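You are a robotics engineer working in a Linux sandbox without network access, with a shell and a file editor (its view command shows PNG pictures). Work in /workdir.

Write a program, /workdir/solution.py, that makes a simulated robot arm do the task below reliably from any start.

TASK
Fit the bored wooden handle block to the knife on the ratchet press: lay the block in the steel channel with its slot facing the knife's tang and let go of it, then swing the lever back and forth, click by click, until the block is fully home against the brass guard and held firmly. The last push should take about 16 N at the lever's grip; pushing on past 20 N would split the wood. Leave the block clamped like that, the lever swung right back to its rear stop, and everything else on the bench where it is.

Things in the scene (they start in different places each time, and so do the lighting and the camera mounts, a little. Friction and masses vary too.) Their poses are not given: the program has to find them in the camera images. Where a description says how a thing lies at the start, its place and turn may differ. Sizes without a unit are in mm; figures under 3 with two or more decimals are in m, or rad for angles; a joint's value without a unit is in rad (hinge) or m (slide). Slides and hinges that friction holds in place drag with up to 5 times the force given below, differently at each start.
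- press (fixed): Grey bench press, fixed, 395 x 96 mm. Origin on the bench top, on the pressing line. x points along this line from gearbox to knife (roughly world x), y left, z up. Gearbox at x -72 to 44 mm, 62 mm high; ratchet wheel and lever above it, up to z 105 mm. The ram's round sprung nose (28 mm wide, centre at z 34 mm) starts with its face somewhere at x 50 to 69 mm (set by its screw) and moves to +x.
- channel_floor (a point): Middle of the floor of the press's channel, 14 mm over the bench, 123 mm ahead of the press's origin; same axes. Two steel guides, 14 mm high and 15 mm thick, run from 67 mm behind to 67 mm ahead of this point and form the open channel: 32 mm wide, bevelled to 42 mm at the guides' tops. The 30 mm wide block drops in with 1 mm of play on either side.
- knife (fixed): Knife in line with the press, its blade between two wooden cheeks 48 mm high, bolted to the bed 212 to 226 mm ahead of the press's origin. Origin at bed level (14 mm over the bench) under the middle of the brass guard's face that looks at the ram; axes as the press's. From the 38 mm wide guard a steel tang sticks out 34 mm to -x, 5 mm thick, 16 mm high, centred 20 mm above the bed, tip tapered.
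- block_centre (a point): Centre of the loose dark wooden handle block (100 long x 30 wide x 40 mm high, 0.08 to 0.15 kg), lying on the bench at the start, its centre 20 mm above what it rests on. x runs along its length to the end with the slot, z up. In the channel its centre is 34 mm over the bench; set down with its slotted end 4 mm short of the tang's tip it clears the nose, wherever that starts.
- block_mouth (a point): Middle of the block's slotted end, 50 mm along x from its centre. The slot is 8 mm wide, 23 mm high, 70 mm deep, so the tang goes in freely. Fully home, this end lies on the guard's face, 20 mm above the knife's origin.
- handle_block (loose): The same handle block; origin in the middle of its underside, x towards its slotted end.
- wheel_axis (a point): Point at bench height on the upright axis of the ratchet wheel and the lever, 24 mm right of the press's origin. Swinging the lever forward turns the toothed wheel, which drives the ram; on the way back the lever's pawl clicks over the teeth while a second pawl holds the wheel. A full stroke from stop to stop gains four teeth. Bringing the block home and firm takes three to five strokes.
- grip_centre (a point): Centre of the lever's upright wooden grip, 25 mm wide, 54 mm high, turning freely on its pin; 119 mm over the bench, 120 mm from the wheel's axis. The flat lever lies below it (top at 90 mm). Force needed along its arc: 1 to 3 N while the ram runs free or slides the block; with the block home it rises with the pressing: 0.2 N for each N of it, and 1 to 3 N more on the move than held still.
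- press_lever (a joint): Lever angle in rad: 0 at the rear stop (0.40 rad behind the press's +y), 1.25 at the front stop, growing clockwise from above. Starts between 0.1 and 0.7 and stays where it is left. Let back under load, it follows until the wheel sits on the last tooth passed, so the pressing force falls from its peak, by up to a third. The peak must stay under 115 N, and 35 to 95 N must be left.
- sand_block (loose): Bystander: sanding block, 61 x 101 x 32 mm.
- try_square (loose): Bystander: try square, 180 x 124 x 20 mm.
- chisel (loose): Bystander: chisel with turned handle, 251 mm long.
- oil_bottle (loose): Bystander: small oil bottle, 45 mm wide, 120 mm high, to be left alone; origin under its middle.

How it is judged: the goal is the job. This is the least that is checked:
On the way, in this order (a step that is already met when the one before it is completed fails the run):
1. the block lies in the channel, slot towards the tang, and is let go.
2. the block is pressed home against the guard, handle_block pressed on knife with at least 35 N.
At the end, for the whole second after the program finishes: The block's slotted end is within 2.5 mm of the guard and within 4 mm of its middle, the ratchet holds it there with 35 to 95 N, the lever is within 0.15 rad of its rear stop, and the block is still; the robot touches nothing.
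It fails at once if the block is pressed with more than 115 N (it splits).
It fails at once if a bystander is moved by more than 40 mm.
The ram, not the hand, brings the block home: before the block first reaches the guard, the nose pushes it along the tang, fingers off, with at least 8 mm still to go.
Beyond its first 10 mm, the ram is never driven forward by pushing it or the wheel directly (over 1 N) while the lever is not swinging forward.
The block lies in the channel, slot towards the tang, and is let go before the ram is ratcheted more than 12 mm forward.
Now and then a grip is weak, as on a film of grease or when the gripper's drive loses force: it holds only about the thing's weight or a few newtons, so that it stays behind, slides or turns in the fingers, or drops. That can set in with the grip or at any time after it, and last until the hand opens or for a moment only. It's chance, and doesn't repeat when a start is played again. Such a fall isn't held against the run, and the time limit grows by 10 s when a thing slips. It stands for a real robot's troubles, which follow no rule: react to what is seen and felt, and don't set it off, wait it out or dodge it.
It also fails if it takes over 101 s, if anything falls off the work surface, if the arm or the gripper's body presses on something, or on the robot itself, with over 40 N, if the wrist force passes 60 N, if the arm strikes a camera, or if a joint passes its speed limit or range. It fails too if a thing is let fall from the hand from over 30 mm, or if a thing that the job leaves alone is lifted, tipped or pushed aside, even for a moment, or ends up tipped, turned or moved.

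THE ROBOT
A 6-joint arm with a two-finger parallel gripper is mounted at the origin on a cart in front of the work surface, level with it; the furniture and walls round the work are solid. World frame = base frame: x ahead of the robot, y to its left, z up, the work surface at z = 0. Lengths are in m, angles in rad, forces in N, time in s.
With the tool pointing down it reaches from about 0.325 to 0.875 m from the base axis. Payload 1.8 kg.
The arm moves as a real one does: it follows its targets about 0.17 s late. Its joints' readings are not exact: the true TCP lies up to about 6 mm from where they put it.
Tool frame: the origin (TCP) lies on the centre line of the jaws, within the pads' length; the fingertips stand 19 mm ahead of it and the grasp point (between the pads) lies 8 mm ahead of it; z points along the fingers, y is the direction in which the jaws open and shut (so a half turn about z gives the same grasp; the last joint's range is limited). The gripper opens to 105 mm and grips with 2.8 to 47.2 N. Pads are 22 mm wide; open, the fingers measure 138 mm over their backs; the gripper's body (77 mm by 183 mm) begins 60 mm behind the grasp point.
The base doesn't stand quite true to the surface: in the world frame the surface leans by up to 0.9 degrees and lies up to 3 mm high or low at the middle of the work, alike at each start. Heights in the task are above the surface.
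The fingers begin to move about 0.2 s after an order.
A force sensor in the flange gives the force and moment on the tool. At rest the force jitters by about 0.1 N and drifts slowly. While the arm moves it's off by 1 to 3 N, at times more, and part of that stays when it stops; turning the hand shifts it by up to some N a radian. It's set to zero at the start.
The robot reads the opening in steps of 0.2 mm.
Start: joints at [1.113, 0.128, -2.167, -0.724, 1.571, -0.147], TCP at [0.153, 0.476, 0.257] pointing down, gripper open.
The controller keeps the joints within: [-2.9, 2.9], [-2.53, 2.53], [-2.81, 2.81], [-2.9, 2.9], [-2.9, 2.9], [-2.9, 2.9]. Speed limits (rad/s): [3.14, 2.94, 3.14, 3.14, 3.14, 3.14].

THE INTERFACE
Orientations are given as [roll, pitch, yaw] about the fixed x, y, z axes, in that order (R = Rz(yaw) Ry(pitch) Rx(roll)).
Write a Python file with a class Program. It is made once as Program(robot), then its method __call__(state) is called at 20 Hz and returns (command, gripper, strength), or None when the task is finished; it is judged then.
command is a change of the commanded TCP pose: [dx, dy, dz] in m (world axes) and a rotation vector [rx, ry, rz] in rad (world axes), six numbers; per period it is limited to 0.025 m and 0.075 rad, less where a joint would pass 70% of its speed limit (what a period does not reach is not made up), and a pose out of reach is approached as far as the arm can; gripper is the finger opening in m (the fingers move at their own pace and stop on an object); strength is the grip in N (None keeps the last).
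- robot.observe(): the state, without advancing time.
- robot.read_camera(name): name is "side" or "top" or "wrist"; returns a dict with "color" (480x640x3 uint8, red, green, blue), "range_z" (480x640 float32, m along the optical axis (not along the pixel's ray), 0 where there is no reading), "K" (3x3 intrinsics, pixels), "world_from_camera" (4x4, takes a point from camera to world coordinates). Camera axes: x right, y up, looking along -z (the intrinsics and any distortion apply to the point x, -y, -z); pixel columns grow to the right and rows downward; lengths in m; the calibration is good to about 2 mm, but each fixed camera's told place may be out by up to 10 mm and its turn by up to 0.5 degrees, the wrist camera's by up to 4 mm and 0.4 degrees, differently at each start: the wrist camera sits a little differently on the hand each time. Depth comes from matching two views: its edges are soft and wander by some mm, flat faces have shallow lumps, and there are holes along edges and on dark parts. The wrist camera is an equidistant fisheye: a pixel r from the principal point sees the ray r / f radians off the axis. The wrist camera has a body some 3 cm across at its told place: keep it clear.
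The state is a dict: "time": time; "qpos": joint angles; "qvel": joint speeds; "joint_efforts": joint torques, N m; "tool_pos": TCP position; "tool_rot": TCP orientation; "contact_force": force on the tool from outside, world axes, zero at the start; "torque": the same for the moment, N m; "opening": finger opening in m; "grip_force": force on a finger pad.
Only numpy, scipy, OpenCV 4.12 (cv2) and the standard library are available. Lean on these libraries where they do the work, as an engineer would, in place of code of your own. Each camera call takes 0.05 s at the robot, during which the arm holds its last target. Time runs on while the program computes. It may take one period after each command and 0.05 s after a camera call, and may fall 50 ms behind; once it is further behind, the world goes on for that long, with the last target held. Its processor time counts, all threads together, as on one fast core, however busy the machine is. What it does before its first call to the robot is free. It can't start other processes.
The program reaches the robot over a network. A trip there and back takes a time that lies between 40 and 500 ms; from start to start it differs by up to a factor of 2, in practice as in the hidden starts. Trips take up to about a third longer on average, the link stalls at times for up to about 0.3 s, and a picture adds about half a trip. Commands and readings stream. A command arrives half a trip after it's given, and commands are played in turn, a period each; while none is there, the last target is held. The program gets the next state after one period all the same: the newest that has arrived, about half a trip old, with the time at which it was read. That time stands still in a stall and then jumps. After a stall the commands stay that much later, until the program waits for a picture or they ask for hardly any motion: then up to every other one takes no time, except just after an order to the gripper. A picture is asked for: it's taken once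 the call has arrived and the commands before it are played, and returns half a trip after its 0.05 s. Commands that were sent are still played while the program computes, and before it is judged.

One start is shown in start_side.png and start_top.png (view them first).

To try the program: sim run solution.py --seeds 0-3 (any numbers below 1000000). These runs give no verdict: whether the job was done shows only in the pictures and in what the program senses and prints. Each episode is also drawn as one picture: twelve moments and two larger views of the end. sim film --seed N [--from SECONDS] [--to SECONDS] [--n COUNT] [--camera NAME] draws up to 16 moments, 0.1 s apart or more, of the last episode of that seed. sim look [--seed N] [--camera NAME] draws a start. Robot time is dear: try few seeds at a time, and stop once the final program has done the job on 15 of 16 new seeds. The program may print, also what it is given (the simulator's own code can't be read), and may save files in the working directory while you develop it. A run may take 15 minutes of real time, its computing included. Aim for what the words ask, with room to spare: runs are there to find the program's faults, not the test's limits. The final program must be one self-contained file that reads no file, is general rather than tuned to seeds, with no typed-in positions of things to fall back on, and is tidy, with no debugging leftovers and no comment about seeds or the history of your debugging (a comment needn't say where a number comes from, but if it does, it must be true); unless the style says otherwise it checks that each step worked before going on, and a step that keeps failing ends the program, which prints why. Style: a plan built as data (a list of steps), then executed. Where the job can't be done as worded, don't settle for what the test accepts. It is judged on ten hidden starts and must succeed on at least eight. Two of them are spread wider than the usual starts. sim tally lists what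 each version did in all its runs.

View /workdir/start_side.png

View /workdir/start_top.png

```bash
cd /workdir; ls -la; sim --help; sim run --help; sim look --help; sim film --help; nproc; python3 -c "import matplotlib; print(matplotlib.__version__)"
```

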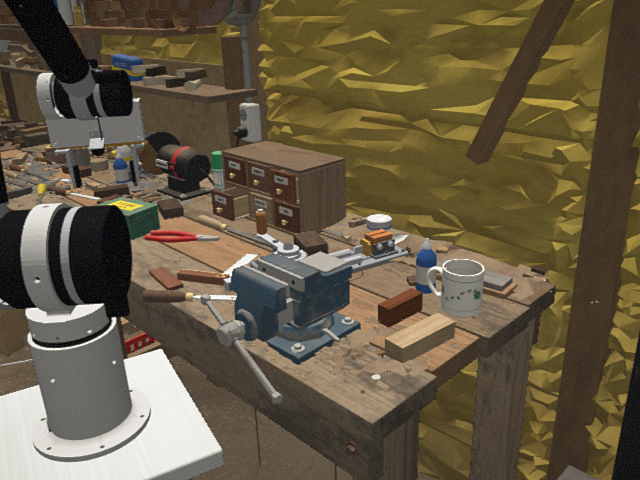

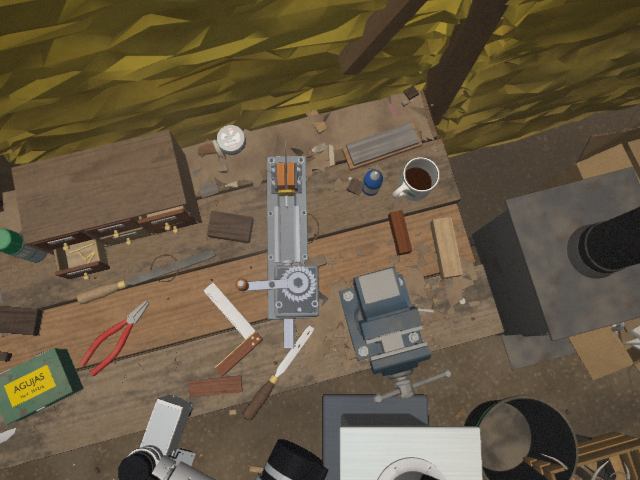

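```text
total 1068
drwxr-xr-x  3 agent agent   4096 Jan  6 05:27 .
drwxr-xr-x 23 root  root    4096 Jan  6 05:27 ..
drwxr-xr-x  2 agent agent   4096 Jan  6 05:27 pics
-rw-r--r--  1 agent agent 570082 Jan  1  1970 start_side.png
-rw-r--r--  1 agent agent 507209 Jan  1  1970 start_top.png
usage: sim [-h] {run,look,film,tally} ...

positional arguments:
  {run,look,film,tally}

options:
  -h, --help            show this help message and exit
usage: sim run [-h] [--seeds SEEDS] [--film] program

positional arguments:
  program

options:
  -h, --help     show this help message and exit
  --seeds SEEDS
  --film
usage: sim look [-h] [--seed SEED] [--camera CAMERA]

options:
  -h, --help       show this help message and exit
  --seed SEED
  --camera CAMERA
usage: sim film [-h] [--seed SEED] [--from START] [--to STOP] [--n N]
                [--camera CAMERA]

options:
  -h, --help       show this help message and exit
  --seed SEED
  --from START
  --to STOP
  --n N
  --camera CAMERA
4
Traceback (most recent call last):
  File "<string>", line 1, in <module>
    import matplotlib; print(matplotlib.__version__)
    ^^^^^^^^^^^^^^^^^
ModuleNotFoundError: No module named 'matplotlib'
```

```bash
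cd /workdir; for s in 1 2 3 4 5 6; do sim look --seed $s --camera top; done; sim look --seed 1 --camera wrist; ls pics; python3 -V
mkdir -p dev data
cat > dev/grab.py <<'E'
import numpy as np, pickle, time, os
class Program:
    def __init__(s, robot):
        s.r=robot
    def __call__(s, st):
        d={'st':st}
        for n in ('top','side','wrist'):
            d[n]=s.r.read_camera(n); print(n, s.r.observe()['time'])
        k=len([f for f in os.listdir('/workdir/data') if f.startswith('start')])
        pickle.dump(d,open(f'/workdir/data/start{k}.pkl','wb'))
        print(k,st)
        for n in ('top','side','wrist'): print(d[n]['K'],d[n]['world_from_camera'])
        return None
E
sim run dev/grab.py --seeds 0; ls data
```

```text
picture: /workdir/pics/look_1.png
picture: /workdir/pics/look_2.png
picture: /workdir/pics/look_3.png
picture: /workdir/pics/look_4.png
picture: /workdir/pics/look_5.png
picture: /workdir/pics/look_6.png
picture: /workdir/pics/look_7.png
look_1.png
look_2.png
look_3.png
look_4.png
look_5.png
look_6.png
look_7.png
Python 3.13.15
seed 0: ran (1.92 s)
  peaks (forces smoothed over 0.04 s; joint_speed as a share of its limit): {'wrist_N': 0.01, 'joint_speed': 0.0}
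  printed:
    top 0.15
    side 0.3833
    wrist 0.5833
    0 {'time': 0.0, 'qpos': array([ 1.11329002,  0.1288002 , -2.16786274, -0.72373635,  1.57080729,
           -0.14673881]), 'qvel': array([ 0.00177327, -0.00103836, -0.00338376, -0.00169352, -0.00314023,
           -0.00050541]), 'joint_efforts': array([-9.77709802e-02, -2.54924281e+01,  1.92010684e+01, -3.33396276e+00,
           -2.25978866e-02,  1.97199451e-02]), 'tool_pos': array([0.15266817, 0.47557985, 0.25659807]), 'tool_rot': array([-3.14127034e+00,  2.10576628e-03,  1.26002915e+00]), 'contact_force': array([0., 0., 0.]), 'torque': array([-6.93017145e-05, -9.75097264e-04,  5.89846476e-04]), 'grip_force': 0.0, 'opening': 0.105324}
    [[587.70145194   0.         312.63600109]
     [  0.         587.70145194 236.61659513]
     [  0.           0.           1.        ]] [[-2.62408929e-04  9.87505413e-01 -1.57584866e-01  3.59420908e-01]
     [-9.99941925e-01 -1.95692133e-03 -1.05979512e-02  2.33637242e-01]
     [-1.07739153e-02  1.57572934e-01  9.87448578e-01  1.39304227e+00]
     [ 0.00000000e+00  0.00000000e+00  0.00000000e+00  1.00000000e+00]]
    [[602.12214031   0.         330.24886884]
     [  0.         602.12214031 236.56594256]
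     [  0.           0.           1.        ]] [[ 0.86561702  0.21007969 -0.45450379 -0.04941262]
     [-0.49934402  0.29527249 -0.8145365  -0.84726507]
     [-0.03691511  0.93203041  0.36049493  0.56500338]
     [ 0.          0.          0.          1.        ]]
    [[371.64829954   0.         319.33134483]
     [  0.         371.64829954 237.98149021]
     [  0.           0.           1.        ]] [[ 9.52126747e-01  2.90794792e-01  9.43029570e-02  1.98256076e-01]
     [-3.05702707e-01  9.06413526e-01  2.91479630e-01  5.49829049e-01]
     [-7.16717655e-04 -3.06354221e-01  9.51917317e-01  3.91531886e-01]
     [ 0.00000000e+00  0.00000000e+00  0.00000000e+00  1.00000000e+00]]
1 run
start0.pkl
```

```bash
cd /workdir; python3 -c "
import cv2,numpy as np
im=[cv2.imread(f'pics/look_{i}.png') for i in range(1,7)]
print(im[0].shape)
cv2.imwrite('dev/m.png',np.vstack([np.hstack(im[:3]),np.hstack(im[3:])]))"
```

View /workdir/dev/m.png

View /workdir/pics/look_7.png

```text
(480, 640, 3)
```

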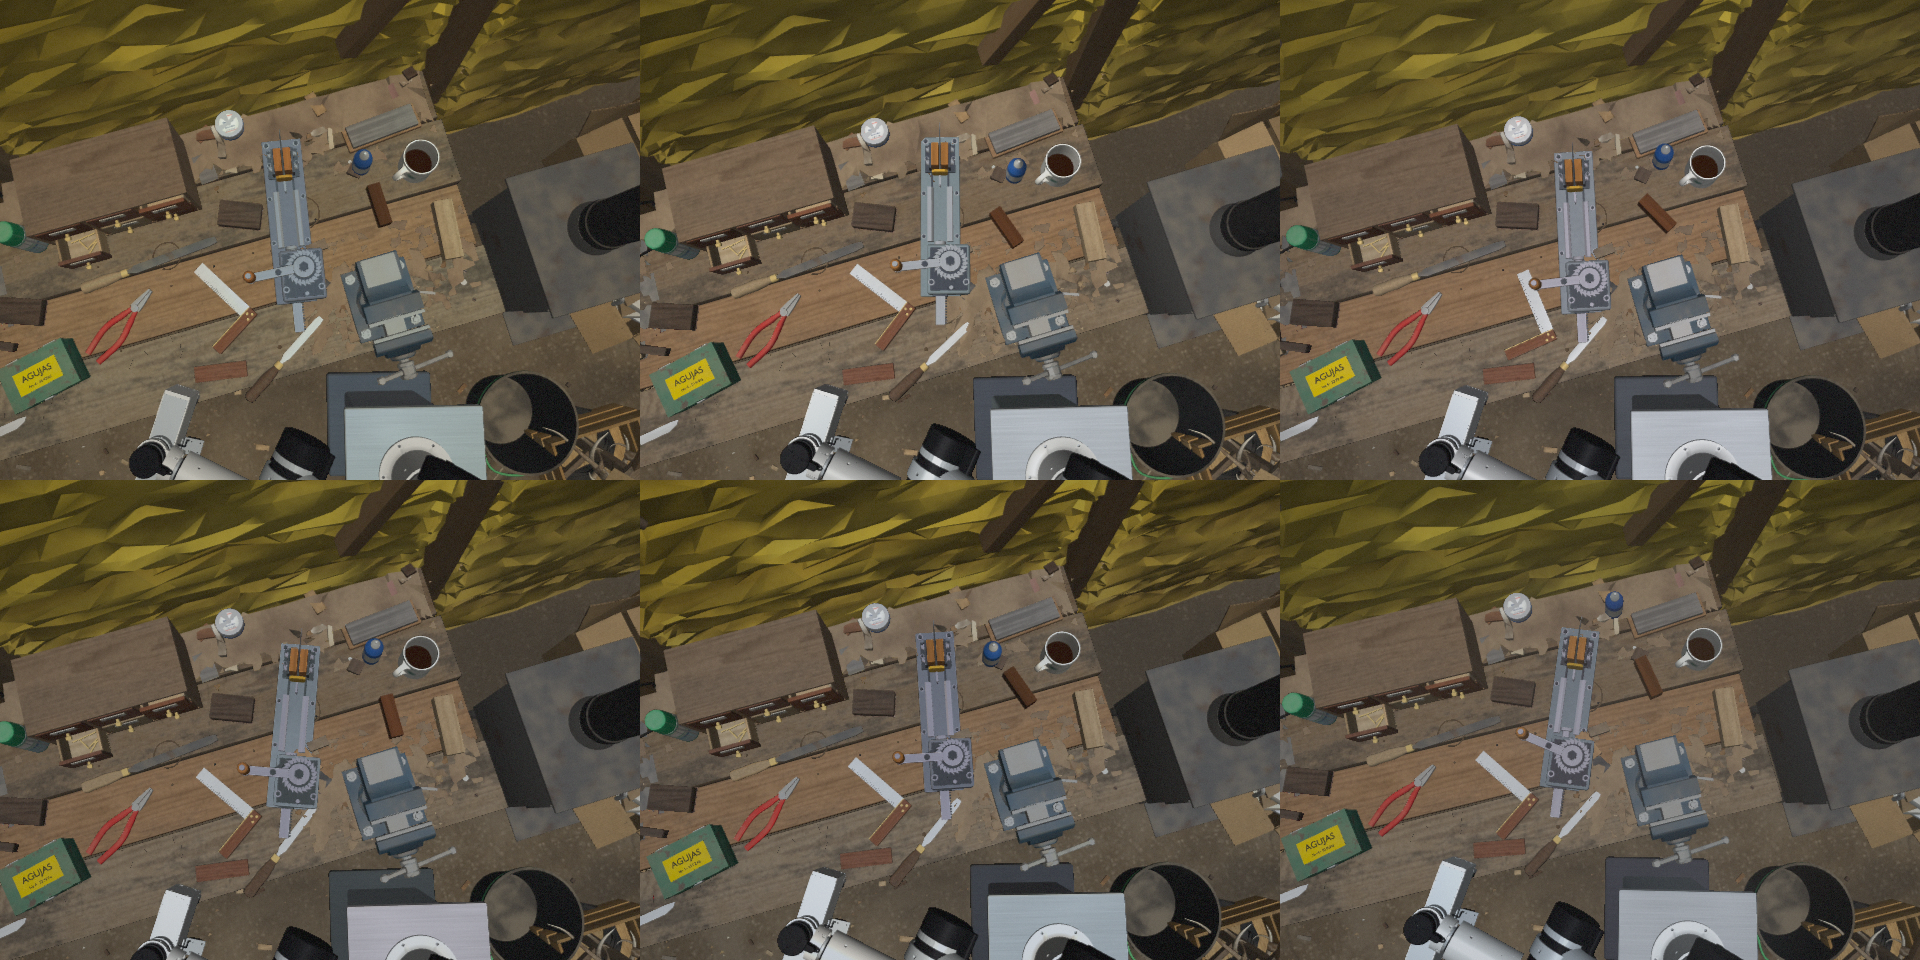

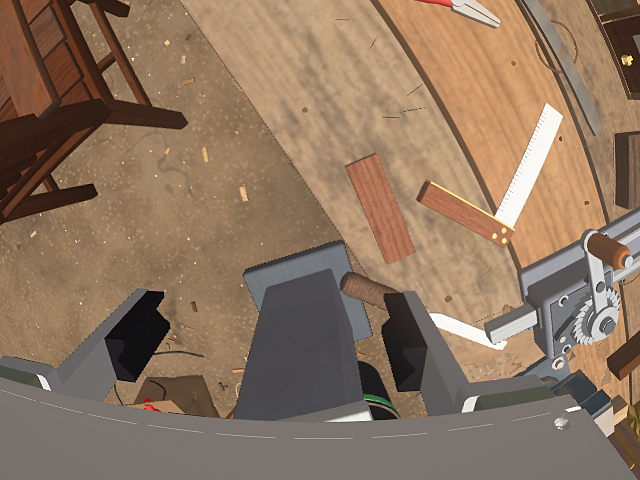

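```bash
cd /workdir; cat > dev/u.py <<'E'
import numpy as np, cv2, pickle
from scipy.spatial.transform import Rotation as R
np.set_printoptions(precision=4,suppress=True,linewidth=150)
def cloud(c,fish=False):
    K=c['K'];v,u=np.mgrid[:480,:640]
    x=(u-K[0,2])/K[0,0];y=(v-K[1,2])/K[1,1]
    if fish:
        r=np.hypot(x,y);s=np.tan(np.minimum(r,1.5))/np.maximum(r,1e-9);x=x*s;y=y*s
    z=c['range_z']
    P=np.stack([x*z,-y*z,-z],-1);T=c['world_from_camera']
    P=P@T[:3,:3].T+T[:3,3];P[z==0]=np.nan
    return P
def hm(z,lo,hi):
    a=cv2.applyColorMap(np.clip(np.nan_to_num((z-lo)/(hi-lo))*255,0,255).astype('u1'),cv2.COLORMAP_TURBO);a[np.isnan(z)]=0;return a
E
cd dev; python3 -c "
from u import *
d=pickle.load(open('../data/start0.pkl','rb'))
P=cloud(d['top'])
a=np.hstack([d['top']['color'][100:400,180:500,::-1],hm(P[100:400,180:500,2],-.02,.14)])
cv2.imwrite('m.png',cv2.resize(a,None,fx=3,fy=3,interpolation=cv2.INTER_NEAREST))
for p in [(232,400),(283,297),(180,287),(285,243),(180,372),(175,420),(290,380)]: print(p,P[p])
s=d['st'];T=np.eye(4);T[:3,:3]=R.from_euler('xyz',s['tool_rot']).as_matrix();T[:3,3]=s['tool_pos']
print(np.linalg.inv(T)@d['wrist']['world_from_camera'])
"
```

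View /workdir/dev/m.png

```text
(232, 400) [ 0.593   0.0385 -0.0031]
(283, 297) [0.4649 0.2831 0.0692]
(180, 287) [0.7204 0.3108 0.0051]
(285, 243) [0.4655 0.4133 0.004 ]
(180, 372) [0.7145 0.1063 0.0252]
(175, 420) [ 0.7236 -0.0067  0.036 ]
(290, 380) [0.4448 0.103  0.131 ]
[[ 0.0001  0.9526  0.3043  0.0843]
 [ 1.     -0.0002  0.0003  0.0207]
 [ 0.0004  0.3043 -0.9526 -0.1351]
 [ 0.      0.      0.      1.    ]]
```

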